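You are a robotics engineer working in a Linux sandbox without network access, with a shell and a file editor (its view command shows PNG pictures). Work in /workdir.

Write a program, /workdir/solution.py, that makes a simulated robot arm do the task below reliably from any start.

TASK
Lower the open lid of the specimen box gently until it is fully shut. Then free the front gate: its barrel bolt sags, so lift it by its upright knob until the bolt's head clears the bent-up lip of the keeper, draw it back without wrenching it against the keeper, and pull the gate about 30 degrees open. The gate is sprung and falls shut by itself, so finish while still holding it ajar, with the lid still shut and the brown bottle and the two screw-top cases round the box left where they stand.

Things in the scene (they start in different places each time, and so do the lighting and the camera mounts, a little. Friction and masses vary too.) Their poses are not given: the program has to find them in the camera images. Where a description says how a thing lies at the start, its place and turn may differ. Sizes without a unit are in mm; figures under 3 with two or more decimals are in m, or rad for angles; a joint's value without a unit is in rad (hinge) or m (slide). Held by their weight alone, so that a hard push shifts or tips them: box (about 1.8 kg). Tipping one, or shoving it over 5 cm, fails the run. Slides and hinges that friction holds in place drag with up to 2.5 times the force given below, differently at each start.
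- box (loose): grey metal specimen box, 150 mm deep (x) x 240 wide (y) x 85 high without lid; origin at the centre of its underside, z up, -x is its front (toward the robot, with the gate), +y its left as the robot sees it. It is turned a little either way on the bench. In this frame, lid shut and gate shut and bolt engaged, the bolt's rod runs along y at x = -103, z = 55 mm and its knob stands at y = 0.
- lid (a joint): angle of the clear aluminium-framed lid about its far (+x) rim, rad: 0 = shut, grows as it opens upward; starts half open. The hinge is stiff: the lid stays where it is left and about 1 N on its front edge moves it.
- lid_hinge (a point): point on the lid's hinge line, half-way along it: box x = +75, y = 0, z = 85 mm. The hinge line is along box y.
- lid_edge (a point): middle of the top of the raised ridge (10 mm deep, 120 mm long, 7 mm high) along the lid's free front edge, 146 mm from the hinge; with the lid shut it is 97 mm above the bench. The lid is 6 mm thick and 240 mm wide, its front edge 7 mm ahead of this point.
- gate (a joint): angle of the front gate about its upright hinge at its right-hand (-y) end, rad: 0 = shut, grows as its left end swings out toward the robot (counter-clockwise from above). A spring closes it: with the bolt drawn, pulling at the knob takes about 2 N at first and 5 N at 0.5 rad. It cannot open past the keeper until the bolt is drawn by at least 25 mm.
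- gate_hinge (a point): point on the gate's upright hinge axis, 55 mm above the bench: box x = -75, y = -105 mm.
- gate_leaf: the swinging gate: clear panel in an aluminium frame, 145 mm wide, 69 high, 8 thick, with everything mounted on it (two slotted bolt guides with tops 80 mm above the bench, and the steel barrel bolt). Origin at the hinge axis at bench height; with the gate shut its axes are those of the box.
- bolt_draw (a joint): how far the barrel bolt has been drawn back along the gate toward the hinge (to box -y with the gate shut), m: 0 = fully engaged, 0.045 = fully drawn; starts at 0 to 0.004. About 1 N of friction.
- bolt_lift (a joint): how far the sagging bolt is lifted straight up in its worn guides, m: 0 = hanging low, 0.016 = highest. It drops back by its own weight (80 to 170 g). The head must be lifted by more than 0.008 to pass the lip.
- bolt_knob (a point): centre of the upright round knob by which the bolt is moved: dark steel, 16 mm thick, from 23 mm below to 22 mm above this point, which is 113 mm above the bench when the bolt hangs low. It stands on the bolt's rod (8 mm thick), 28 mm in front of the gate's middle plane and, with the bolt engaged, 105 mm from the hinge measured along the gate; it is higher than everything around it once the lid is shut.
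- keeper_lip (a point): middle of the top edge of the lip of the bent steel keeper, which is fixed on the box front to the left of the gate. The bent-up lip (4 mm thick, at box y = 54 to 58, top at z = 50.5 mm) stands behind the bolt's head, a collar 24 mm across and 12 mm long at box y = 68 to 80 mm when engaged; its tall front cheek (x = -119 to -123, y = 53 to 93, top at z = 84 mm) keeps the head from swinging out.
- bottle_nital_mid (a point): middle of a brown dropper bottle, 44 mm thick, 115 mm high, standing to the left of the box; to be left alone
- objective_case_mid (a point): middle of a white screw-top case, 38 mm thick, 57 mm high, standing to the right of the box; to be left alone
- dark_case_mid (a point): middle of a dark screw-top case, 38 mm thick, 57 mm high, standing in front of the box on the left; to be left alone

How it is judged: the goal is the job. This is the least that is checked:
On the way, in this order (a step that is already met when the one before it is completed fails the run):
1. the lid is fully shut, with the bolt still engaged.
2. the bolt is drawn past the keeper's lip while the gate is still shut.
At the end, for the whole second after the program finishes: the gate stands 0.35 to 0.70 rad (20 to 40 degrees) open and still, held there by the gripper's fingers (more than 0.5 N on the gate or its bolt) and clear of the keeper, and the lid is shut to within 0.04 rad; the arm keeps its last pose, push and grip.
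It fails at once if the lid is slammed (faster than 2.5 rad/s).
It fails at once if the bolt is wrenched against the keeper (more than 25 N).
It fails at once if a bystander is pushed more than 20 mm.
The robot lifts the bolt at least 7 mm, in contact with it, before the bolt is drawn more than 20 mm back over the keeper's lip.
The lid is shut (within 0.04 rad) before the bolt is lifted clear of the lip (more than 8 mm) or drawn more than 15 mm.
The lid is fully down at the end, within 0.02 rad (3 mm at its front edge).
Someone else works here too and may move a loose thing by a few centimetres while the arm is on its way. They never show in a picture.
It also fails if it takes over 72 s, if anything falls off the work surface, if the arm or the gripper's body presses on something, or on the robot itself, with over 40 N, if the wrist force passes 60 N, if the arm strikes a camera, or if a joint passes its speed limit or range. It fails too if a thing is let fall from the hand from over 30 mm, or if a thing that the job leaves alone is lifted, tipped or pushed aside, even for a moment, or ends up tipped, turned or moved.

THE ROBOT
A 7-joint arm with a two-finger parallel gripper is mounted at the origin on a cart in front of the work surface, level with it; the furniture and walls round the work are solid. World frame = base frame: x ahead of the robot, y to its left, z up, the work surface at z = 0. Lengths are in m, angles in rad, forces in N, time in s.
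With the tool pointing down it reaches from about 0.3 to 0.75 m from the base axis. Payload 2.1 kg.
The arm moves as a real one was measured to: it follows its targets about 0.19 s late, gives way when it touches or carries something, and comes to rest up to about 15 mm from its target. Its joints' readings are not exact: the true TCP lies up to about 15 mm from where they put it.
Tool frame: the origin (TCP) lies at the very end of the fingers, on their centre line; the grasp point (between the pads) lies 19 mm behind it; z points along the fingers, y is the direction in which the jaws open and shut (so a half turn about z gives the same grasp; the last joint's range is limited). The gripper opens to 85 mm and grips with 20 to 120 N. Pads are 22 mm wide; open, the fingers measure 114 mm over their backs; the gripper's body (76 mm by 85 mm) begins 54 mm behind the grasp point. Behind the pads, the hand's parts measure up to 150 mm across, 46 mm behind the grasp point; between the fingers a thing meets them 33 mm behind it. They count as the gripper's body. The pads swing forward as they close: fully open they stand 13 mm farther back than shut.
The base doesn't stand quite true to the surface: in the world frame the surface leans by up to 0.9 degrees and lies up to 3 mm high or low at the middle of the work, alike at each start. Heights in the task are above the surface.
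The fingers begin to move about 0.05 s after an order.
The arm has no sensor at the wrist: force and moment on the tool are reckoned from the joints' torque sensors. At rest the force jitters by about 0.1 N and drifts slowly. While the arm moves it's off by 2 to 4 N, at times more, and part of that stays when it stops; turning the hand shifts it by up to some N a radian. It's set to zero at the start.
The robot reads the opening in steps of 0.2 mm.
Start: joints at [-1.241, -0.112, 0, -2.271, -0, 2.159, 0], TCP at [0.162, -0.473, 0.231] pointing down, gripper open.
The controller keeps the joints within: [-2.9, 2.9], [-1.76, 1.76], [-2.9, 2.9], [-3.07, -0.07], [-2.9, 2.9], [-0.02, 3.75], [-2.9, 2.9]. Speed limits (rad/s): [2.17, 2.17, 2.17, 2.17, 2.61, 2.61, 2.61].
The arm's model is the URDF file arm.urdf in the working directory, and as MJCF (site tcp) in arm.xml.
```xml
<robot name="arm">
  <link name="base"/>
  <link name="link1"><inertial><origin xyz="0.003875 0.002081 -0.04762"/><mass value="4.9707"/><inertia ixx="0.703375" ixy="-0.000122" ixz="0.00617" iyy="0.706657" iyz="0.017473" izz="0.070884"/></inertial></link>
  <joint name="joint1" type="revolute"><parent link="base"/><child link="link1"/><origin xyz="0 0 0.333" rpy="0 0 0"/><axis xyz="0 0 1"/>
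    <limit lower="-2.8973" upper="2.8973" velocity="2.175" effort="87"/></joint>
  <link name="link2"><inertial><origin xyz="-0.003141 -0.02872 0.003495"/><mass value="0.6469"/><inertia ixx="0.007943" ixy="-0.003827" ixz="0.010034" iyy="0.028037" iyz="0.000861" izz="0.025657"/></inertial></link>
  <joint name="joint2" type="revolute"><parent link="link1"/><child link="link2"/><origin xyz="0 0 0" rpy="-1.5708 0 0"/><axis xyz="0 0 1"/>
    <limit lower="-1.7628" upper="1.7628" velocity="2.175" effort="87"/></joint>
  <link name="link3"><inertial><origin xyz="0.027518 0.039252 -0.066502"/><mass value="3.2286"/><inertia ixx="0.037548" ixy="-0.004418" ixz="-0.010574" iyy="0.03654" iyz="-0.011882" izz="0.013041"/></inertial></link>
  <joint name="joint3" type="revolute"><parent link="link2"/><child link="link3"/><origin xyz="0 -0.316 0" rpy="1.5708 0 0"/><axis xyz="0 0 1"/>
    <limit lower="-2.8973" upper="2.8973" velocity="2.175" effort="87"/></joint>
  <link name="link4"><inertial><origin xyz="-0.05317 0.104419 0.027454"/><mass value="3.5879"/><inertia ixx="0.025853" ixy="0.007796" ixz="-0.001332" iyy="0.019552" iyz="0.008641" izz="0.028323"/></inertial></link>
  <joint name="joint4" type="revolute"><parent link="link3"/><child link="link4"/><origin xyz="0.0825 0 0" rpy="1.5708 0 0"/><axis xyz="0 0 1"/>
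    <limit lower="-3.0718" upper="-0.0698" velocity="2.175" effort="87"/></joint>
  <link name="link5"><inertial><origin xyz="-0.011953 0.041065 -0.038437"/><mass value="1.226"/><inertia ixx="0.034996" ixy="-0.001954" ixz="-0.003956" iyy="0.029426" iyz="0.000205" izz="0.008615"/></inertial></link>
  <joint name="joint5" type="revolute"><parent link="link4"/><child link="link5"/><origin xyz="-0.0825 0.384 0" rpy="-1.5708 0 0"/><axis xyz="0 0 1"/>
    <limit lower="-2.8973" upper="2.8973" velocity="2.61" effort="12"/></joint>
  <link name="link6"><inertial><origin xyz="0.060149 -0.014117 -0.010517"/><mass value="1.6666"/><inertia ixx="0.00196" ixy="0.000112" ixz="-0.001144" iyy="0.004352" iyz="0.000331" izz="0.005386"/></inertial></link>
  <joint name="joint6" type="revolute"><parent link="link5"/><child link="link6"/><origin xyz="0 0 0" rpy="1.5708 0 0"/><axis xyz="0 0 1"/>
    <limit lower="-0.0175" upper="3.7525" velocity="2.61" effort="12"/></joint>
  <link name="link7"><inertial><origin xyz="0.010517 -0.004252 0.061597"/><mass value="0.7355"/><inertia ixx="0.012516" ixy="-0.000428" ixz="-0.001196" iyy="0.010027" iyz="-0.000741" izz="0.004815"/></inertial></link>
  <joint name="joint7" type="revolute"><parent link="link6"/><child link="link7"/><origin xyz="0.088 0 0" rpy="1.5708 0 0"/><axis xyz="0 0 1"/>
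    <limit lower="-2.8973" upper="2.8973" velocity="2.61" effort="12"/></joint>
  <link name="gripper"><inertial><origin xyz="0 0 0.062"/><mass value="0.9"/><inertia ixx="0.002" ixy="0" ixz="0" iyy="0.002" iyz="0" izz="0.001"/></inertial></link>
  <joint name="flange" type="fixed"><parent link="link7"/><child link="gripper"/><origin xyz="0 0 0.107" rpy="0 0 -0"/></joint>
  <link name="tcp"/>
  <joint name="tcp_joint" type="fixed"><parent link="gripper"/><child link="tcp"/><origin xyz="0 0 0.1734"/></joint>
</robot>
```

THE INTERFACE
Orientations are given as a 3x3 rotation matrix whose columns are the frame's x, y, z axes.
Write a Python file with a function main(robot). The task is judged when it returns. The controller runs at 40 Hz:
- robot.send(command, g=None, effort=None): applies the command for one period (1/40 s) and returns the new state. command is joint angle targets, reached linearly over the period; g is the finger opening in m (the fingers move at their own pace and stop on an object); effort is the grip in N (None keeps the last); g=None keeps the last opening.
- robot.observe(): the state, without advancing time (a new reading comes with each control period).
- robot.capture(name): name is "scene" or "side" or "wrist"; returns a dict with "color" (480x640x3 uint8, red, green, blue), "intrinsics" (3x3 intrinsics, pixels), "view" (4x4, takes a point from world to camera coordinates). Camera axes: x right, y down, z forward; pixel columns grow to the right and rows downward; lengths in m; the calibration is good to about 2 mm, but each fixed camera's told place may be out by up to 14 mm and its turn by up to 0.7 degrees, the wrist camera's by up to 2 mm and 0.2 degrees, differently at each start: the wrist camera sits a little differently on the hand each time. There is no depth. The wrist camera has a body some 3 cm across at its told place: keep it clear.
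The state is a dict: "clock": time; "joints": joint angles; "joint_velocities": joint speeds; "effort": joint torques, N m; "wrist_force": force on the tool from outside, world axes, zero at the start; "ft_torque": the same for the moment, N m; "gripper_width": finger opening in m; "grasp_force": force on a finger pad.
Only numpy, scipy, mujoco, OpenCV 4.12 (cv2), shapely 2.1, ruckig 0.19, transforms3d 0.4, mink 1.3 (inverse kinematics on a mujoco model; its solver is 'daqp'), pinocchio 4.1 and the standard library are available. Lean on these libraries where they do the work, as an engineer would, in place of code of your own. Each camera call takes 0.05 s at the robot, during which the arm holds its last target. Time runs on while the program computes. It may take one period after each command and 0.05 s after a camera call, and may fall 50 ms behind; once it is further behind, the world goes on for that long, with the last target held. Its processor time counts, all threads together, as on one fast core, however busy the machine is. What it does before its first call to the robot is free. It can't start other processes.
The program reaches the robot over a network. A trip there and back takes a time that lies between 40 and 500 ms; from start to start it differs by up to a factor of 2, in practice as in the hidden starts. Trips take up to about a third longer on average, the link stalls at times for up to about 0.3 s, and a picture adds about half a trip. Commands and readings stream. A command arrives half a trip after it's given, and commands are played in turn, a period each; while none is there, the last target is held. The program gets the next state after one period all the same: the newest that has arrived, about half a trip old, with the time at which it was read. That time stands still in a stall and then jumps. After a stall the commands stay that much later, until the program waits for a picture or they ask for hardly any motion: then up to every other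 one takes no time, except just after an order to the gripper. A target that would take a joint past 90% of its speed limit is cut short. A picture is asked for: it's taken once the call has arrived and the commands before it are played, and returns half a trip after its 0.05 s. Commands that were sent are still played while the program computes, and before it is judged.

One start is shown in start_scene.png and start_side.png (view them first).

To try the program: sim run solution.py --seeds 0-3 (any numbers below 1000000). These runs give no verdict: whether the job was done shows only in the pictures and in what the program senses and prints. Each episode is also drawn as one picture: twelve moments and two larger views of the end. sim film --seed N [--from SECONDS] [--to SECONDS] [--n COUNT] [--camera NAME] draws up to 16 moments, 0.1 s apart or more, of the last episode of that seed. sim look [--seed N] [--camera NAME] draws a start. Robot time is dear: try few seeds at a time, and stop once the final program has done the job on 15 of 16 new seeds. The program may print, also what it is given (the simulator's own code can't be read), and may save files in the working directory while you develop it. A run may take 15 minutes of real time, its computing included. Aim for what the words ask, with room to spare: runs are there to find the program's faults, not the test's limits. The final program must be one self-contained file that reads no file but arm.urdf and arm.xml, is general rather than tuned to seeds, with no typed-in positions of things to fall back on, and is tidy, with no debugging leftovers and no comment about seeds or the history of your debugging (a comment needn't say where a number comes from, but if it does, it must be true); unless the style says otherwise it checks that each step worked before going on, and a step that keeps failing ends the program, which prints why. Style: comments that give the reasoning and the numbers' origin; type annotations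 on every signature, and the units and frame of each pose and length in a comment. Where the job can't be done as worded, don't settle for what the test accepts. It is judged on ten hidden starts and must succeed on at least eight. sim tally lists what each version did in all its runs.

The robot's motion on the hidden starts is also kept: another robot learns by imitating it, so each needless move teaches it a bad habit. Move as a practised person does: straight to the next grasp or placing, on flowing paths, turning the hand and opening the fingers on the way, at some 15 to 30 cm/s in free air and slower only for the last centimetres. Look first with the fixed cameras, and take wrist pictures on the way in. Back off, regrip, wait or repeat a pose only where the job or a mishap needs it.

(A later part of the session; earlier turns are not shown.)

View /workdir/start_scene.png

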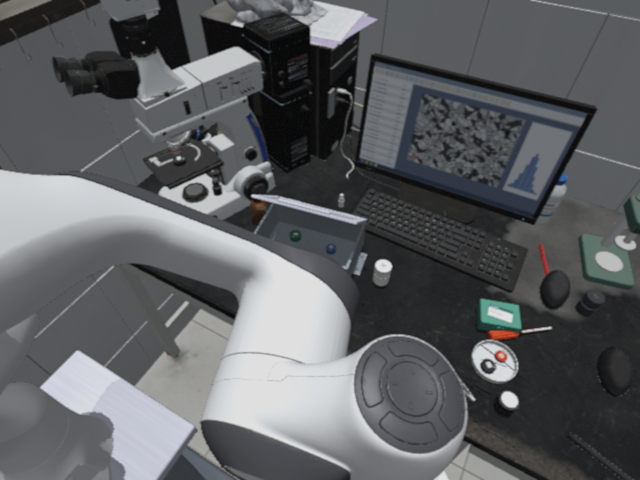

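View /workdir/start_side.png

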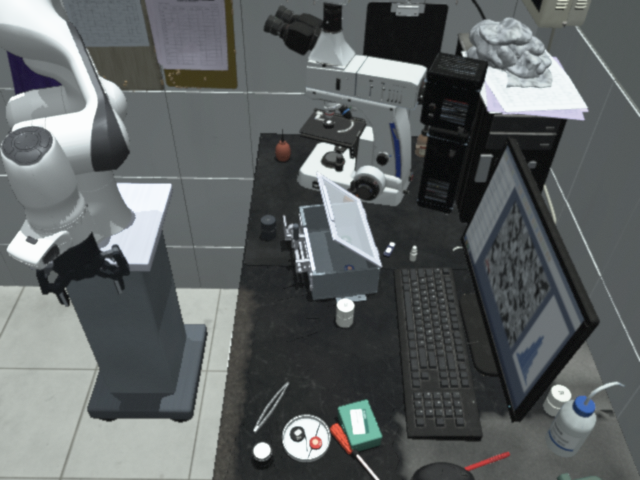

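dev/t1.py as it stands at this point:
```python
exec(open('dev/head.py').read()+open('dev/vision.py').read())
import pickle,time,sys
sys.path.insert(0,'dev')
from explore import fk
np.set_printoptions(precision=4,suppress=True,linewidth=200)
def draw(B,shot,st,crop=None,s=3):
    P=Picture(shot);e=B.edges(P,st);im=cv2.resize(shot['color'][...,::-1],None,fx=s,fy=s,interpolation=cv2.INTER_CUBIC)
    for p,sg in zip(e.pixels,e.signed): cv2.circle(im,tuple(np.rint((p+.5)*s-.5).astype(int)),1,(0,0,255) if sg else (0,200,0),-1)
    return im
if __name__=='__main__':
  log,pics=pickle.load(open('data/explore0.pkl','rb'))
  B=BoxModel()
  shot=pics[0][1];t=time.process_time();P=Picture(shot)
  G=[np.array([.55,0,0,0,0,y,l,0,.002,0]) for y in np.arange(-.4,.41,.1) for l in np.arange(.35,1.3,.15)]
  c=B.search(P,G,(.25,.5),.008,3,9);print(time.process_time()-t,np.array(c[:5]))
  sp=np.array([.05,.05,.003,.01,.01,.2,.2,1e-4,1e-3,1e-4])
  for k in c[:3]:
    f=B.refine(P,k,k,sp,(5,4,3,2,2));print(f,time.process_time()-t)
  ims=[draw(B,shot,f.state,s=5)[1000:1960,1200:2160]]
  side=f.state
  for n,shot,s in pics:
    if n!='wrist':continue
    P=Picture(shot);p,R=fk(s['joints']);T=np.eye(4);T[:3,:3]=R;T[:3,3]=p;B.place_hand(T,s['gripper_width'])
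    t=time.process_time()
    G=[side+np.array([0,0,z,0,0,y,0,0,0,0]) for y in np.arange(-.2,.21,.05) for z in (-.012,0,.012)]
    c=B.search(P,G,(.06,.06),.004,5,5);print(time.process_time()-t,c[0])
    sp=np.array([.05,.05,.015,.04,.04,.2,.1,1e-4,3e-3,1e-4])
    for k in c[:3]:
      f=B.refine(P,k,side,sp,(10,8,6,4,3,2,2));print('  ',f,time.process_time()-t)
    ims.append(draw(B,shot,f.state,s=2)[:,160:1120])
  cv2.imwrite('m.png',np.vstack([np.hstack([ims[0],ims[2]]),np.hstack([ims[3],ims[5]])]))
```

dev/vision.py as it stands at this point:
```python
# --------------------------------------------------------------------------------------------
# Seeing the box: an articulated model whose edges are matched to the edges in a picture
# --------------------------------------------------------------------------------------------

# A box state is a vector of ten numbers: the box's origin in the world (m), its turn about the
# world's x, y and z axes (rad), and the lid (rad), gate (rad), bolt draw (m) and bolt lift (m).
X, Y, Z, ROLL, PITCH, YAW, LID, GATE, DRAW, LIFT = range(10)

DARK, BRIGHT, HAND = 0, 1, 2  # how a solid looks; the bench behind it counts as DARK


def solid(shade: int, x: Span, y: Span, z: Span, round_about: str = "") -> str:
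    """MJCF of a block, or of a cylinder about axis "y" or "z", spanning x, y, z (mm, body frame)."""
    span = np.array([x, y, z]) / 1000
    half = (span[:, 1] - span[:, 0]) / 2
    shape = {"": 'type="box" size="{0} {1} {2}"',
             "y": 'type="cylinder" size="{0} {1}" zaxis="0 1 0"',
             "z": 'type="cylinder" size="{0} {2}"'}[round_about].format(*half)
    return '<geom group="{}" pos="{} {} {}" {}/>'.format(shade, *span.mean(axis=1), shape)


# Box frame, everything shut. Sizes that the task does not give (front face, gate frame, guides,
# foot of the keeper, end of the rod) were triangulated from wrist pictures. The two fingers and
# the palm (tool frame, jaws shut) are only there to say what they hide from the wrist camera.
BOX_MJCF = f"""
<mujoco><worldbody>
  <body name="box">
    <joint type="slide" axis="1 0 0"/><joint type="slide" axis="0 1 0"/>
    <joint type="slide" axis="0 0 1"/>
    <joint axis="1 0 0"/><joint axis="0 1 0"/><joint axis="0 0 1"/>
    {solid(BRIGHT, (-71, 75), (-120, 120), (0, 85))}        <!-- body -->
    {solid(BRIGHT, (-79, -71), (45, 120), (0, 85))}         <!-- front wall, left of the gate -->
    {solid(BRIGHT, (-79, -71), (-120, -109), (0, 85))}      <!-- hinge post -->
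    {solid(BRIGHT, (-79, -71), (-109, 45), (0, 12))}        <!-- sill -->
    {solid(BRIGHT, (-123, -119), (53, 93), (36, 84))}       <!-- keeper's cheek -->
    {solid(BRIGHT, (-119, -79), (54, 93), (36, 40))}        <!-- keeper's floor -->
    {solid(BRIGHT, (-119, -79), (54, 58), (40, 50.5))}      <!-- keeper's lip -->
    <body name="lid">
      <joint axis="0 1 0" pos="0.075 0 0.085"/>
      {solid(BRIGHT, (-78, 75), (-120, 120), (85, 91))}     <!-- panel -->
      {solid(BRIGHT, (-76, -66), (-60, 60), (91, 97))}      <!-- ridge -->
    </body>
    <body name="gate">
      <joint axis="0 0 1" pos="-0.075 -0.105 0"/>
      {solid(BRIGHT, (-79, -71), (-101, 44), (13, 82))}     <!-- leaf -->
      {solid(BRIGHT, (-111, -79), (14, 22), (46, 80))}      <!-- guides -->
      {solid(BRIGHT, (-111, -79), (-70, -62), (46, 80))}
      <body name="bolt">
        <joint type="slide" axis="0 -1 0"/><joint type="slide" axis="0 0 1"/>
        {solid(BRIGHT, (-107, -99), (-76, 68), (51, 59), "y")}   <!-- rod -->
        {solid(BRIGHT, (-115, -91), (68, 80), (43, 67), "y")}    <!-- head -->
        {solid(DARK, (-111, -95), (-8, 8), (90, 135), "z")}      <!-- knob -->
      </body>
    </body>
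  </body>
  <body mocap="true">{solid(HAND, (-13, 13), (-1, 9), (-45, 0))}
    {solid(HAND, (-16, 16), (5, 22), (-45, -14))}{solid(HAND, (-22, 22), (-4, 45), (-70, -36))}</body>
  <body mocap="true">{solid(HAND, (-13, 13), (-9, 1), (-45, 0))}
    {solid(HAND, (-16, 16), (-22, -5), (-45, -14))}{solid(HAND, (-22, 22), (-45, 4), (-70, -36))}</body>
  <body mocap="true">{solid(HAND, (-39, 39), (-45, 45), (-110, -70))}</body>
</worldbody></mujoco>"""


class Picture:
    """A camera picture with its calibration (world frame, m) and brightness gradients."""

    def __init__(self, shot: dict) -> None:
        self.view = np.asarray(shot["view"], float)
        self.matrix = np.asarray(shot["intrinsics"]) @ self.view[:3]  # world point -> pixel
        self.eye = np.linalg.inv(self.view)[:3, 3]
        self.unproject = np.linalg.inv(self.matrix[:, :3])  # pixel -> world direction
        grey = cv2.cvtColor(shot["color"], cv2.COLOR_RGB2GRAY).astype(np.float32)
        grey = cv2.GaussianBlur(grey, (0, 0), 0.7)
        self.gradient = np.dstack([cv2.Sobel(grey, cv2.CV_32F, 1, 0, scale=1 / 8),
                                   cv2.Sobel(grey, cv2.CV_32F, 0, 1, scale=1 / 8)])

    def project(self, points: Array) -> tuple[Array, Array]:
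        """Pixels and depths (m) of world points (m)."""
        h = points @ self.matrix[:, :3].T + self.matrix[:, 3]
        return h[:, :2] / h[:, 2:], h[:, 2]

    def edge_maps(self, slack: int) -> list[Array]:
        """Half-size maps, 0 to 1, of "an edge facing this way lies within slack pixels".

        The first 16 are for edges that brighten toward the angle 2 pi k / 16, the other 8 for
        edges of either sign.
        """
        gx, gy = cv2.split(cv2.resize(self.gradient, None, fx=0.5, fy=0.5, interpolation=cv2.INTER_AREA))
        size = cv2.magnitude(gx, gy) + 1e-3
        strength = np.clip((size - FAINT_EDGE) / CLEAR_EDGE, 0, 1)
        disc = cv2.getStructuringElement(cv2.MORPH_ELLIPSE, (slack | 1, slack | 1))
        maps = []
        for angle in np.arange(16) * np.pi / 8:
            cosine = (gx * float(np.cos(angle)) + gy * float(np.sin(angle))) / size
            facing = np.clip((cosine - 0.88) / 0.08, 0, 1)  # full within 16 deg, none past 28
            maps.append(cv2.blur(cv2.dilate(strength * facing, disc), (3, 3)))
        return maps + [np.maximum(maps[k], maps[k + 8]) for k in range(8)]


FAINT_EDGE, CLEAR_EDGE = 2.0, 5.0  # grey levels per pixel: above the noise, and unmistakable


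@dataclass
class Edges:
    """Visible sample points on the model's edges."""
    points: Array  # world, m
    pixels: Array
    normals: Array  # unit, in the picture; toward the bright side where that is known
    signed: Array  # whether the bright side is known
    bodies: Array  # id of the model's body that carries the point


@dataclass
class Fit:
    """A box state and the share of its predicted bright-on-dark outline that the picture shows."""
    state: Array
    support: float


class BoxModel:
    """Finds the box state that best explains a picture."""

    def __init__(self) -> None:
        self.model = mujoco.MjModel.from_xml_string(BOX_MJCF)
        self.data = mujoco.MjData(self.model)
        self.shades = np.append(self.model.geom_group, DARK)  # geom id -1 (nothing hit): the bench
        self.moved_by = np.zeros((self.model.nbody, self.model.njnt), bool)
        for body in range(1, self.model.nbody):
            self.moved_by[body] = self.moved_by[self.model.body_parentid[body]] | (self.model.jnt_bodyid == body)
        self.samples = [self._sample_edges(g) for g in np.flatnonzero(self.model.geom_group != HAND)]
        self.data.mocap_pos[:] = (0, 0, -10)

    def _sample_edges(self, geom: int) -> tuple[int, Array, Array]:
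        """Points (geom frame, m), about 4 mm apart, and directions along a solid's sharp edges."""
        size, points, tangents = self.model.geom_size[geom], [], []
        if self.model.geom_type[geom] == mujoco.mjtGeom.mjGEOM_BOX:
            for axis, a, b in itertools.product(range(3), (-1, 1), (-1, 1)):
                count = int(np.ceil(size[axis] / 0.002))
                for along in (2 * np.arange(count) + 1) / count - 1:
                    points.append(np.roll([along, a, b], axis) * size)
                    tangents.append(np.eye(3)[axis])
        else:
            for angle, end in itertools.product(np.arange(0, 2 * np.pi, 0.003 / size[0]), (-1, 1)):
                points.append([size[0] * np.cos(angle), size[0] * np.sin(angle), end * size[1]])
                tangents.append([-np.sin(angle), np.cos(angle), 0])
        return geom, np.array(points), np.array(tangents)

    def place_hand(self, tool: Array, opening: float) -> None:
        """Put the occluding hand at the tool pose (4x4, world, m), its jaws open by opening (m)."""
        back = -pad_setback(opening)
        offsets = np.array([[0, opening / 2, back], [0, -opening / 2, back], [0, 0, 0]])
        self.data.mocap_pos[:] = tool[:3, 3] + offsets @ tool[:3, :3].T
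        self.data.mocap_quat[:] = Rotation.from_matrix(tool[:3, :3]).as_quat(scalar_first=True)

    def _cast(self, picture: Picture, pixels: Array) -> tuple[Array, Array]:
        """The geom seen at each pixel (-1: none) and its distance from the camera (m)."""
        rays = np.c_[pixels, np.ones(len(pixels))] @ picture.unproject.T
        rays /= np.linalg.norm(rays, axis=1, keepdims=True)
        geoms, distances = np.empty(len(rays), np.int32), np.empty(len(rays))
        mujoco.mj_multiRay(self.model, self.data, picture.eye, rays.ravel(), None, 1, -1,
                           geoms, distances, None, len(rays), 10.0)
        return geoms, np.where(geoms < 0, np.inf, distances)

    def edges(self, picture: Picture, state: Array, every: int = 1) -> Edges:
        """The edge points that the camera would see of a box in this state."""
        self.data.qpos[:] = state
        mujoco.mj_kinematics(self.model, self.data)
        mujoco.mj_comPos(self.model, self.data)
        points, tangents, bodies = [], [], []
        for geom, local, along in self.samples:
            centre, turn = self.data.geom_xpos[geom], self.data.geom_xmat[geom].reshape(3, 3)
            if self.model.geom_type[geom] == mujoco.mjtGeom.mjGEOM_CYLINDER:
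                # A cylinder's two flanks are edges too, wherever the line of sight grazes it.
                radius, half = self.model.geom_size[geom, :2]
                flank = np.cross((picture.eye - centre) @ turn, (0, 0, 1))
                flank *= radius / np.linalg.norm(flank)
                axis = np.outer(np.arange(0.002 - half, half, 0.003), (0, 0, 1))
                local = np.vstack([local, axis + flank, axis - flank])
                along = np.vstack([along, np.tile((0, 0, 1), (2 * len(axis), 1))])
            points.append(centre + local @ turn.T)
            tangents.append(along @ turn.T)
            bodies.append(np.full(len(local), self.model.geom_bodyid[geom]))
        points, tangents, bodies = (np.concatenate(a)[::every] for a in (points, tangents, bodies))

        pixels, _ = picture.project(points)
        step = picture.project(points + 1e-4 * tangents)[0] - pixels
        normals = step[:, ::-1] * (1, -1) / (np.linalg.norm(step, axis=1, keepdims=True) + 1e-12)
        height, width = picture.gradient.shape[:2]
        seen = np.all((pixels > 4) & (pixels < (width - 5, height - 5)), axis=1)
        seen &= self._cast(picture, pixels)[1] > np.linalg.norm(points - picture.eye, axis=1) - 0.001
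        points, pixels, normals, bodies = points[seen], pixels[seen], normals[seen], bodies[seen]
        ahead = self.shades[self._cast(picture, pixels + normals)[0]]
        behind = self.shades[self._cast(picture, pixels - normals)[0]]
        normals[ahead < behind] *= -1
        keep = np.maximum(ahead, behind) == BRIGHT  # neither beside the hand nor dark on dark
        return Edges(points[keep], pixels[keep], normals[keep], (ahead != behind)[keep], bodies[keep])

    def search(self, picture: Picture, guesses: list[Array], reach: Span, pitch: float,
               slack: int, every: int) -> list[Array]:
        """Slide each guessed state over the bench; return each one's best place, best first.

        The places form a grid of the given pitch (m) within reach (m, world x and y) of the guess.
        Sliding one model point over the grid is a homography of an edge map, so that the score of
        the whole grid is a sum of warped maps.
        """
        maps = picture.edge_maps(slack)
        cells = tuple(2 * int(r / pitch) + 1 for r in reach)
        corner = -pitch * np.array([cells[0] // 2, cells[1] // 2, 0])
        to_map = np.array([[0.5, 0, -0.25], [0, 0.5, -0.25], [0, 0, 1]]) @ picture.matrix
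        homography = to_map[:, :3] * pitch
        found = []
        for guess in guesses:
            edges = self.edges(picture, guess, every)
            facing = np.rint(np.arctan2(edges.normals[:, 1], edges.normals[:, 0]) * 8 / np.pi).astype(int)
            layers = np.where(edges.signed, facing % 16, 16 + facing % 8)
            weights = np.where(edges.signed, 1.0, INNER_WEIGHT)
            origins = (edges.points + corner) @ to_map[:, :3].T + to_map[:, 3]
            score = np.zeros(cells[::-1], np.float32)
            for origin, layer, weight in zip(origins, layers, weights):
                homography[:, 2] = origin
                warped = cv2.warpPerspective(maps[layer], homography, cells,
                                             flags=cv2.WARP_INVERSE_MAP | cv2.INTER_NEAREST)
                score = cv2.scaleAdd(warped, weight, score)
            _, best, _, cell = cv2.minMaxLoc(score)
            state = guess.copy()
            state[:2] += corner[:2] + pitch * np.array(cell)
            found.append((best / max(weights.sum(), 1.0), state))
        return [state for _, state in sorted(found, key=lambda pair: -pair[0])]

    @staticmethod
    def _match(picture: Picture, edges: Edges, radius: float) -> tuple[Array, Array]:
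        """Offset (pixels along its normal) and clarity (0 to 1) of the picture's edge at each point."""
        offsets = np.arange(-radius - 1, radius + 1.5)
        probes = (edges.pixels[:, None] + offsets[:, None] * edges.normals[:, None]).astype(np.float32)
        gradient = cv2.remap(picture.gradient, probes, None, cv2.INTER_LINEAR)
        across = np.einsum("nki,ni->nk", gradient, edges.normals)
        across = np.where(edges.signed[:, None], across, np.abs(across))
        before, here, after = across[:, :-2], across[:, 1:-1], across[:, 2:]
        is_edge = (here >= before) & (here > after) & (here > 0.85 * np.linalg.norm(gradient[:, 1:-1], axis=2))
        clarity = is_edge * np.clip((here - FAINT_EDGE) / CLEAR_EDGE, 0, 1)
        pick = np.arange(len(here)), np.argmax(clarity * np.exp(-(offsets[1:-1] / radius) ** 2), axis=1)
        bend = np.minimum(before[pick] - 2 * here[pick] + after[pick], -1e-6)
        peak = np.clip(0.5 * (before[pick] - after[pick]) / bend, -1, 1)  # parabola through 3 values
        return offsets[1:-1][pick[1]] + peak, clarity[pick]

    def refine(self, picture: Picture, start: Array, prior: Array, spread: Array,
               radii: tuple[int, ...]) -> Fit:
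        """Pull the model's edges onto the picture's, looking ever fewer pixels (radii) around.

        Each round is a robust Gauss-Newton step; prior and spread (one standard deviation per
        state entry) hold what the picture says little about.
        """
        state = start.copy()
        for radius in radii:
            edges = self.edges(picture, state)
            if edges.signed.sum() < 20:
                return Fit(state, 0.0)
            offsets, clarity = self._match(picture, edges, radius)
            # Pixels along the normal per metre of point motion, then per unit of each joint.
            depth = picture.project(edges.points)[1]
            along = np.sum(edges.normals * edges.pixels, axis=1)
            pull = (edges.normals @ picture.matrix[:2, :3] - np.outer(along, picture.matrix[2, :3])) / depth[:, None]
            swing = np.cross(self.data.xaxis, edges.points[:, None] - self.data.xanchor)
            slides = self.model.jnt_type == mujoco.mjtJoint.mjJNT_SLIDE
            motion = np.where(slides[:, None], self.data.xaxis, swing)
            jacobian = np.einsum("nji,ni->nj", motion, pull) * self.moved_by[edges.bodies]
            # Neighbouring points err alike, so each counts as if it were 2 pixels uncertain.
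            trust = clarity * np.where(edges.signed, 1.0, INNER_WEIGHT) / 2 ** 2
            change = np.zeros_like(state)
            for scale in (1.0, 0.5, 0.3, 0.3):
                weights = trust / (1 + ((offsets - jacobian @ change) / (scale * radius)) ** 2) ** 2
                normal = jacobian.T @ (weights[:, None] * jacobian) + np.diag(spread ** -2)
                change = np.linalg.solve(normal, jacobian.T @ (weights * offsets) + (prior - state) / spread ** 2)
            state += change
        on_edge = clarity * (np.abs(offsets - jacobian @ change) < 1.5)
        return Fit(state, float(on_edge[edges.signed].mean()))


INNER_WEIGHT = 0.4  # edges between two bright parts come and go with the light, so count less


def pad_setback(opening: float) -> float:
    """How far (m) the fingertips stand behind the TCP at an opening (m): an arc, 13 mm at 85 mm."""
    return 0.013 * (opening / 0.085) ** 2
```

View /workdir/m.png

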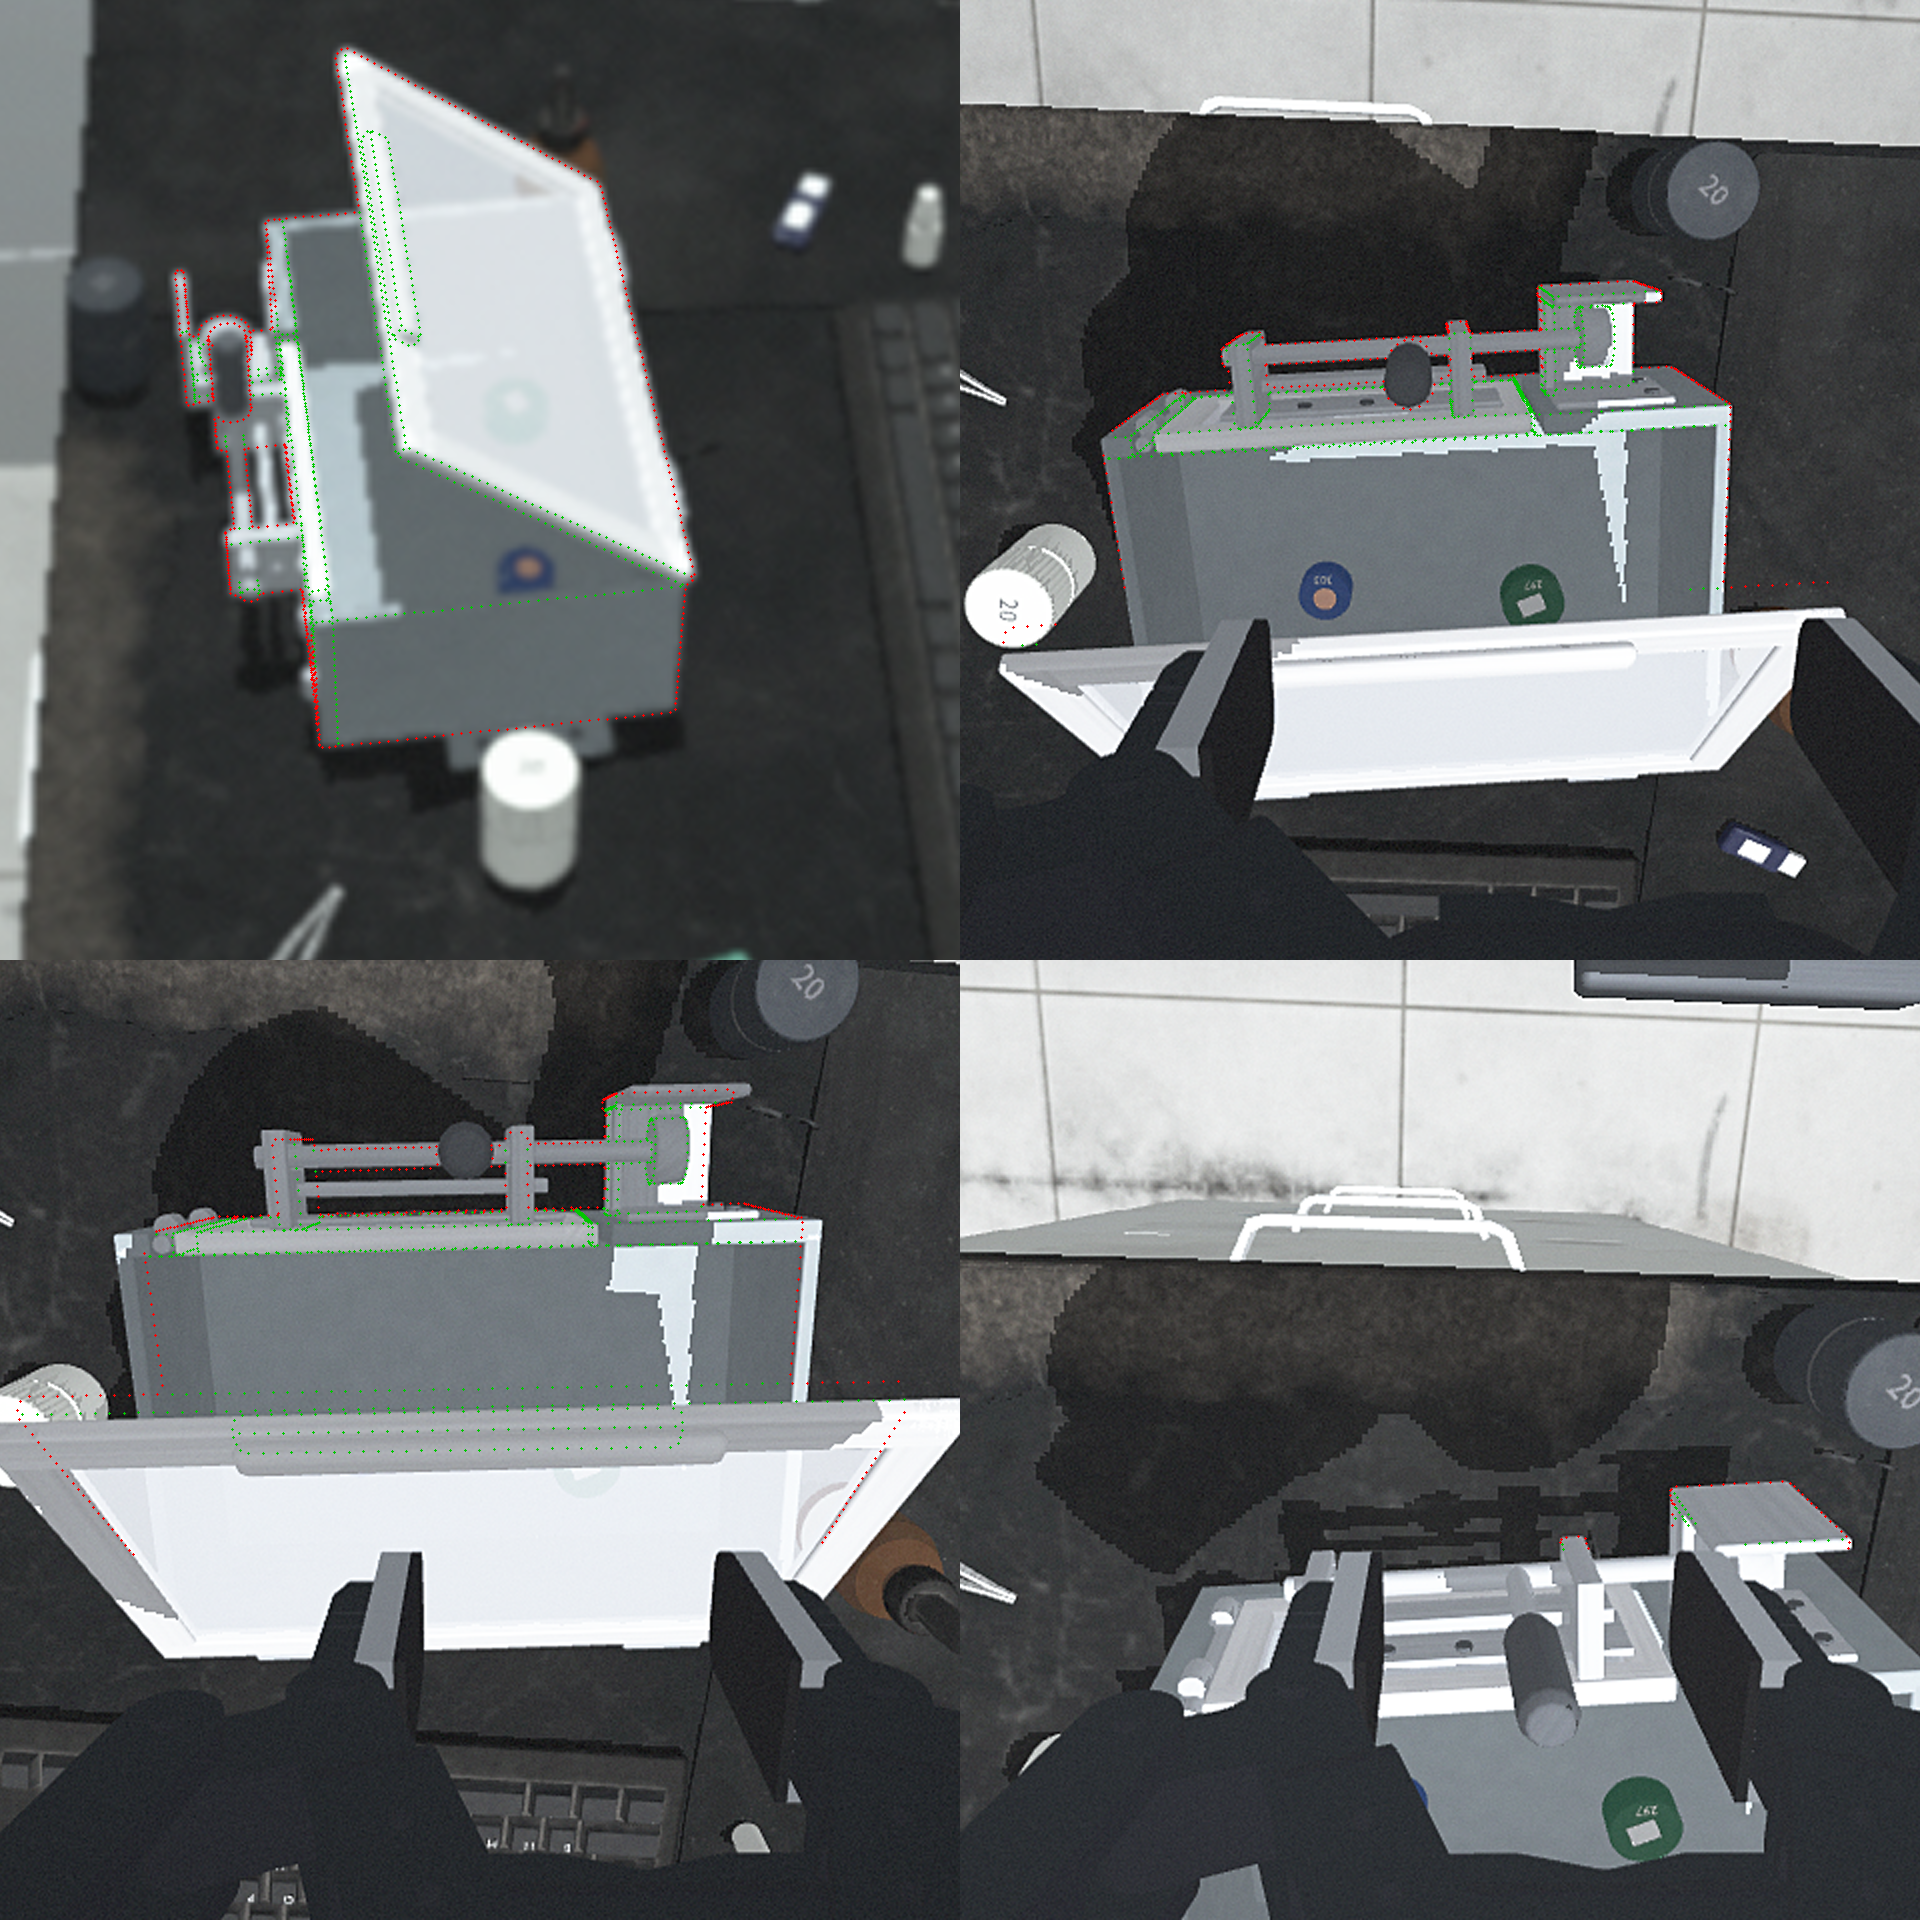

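```bash
cd /workdir; export OMP_NUM_THREADS=1 OPENBLAS_NUM_THREADS=1
python - <<'E'
s=open('dev/vision.py').read()
a=s.index('  <body mocap="true">{solid(HAND, (-13');b=s.index('</worldbody></mujoco>')
s=s[:a]+'''  <body mocap="true">{solid(HAND, (-12, 12), (-2, 9), (-45, 0))}
    {solid(HAND, (-14, 14), (0, 17), (-45, -12))}{solid(HAND, (-20, 20), (-6, 45), (-70, -42))}</body>
  <body mocap="true">{solid(HAND, (-12, 12), (-9, 2), (-45, 0))}
    {solid(HAND, (-14, 14), (-17, 0), (-45, -12))}{solid(HAND, (-20, 20), (-45, 6), (-70, -42))}</body>
  <body mocap="true">{solid(HAND, (-20, 20), (-75, 75), (-90, -70))}</body>
'''+s[b:]
s=s.replace('''      <body name="bolt">''','''      {solid(BRIGHT, (-94, -89), (-62, 28), (58, 65))}      <!-- rail between the guides -->
      <body name="bolt">''')
open('dev/vision.py','w').write(s)
E
cat > dev/t2.py <<'E'
__name__='x';exec(open('dev/t1.py').read())
log,pics=pickle.load(open('data/explore0.pkl','rb'));B=BoxModel();ims=[]
st=np.array([0.577,-0.3077,0.0095,-0.03,-0.02,0.087,0.70,0,.001,0])
for n,shot,s in pics:
    if n!='wrist':continue
    P=Picture(shot);p,R=fk(s['joints']);T=np.eye(4);T[:3,:3]=R;T[:3,3]=p;B.place_hand(T,s['gripper_width'])
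    f=B.refine(P,st,st,np.array([.05,.05,.015,.04,.04,.2,.1,1e-4,3e-3,1e-4]),(10,8,6,4,3,2,2));print(f)
    im=draw(B,shot,f.state,s=1.5)
    uv=np.stack(np.meshgrid(np.arange(640.),np.arange(480.)),-1).reshape(-1,2)
    mk=cv2.resize((B.shades[B._cast(P,uv)[0]]==2).reshape(480,640).astype(np.uint8),None,fx=1.5,fy=1.5)
    cv2.drawContours(im,cv2.findContours(mk,0,1)[0],-1,(0,255,255),1);ims.append(im)
cv2.imwrite('m.png',np.vstack([np.hstack(ims[1:3]),np.hstack(ims[4:6])]))
E
python dev/t2.py
mkdir -p looks; for s in $(seq 0 47); do f=$(sim look --seed $s --camera side | cut -d' ' -f2); mv $f looks/$s.png; done
cat > dev/t3.py <<'E'
__name__='x';exec(open('dev/t1.py').read())
log,pics=pickle.load(open('data/explore0.pkl','rb'));B=BoxModel();ims=[]
for i in range(48):
  shot=dict(pics[0][1]);shot['color']=cv2.imread(f'looks/{i}.png')[...,::-1].copy();P=Picture(shot)
  G=[np.array([.55,0,0,0,0,y,l,0,.002,0]) for y in np.arange(-.4,.41,.1) for l in np.arange(.35,1.3,.15)]
  c=B.search(P,G,(.25,.5),.008,3,9)
  sp=np.array([.05,.05,.02,.02,.02,.2,.2,1e-4,1e-3,1e-4])
  fs=[B.refine(P,k,k,sp,(5,4,3,2,2)) for k in c[:4]];f=max(fs,key=lambda f:f.support)
  print(i,f.state[:7],np.round([f.support for f in fs],2))
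  u,v=P.project(f.state[None,:3])[0][0].astype(int)
  ims.append(cv2.resize(draw(B,shot,f.state,s=2)[2*v-240:2*v+100,2*u-140:2*u+140],(240,290),interpolation=cv2.INTER_AREA))
cv2.imwrite('m2.png',np.vstack([np.hstack(ims[k*8:k*8+8]) for k in range(6)]))
E
python dev/t3.py
```

View /workdir/m.png

View /workdir/m2.png

```text
Traceback (most recent call last):
  File "/workdir/dev/t2.py", line 1, in <module>
    __name__='x';exec(open('dev/t1.py').read())
                 ~~~~^^^^^^^^^^^^^^^^^^^^^^^^^^
  File "<string>", line 1, in <module>
  File "<string>", line 111, in <module>
AttributeError: 'NoneType' object has no attribute '__dict__'. Did you mean: '__dir__'?
Traceback (most recent call last):
  File "/workdir/dev/t3.py", line 1, in <module>
    __name__='x';exec(open('dev/t1.py').read())
                 ~~~~^^^^^^^^^^^^^^^^^^^^^^^^^^
  File "<string>", line 1, in <module>
  File "<string>", line 111, in <module>
AttributeError: 'NoneType' object has no attribute '__dict__'. Did you mean: '__dir__'?
```

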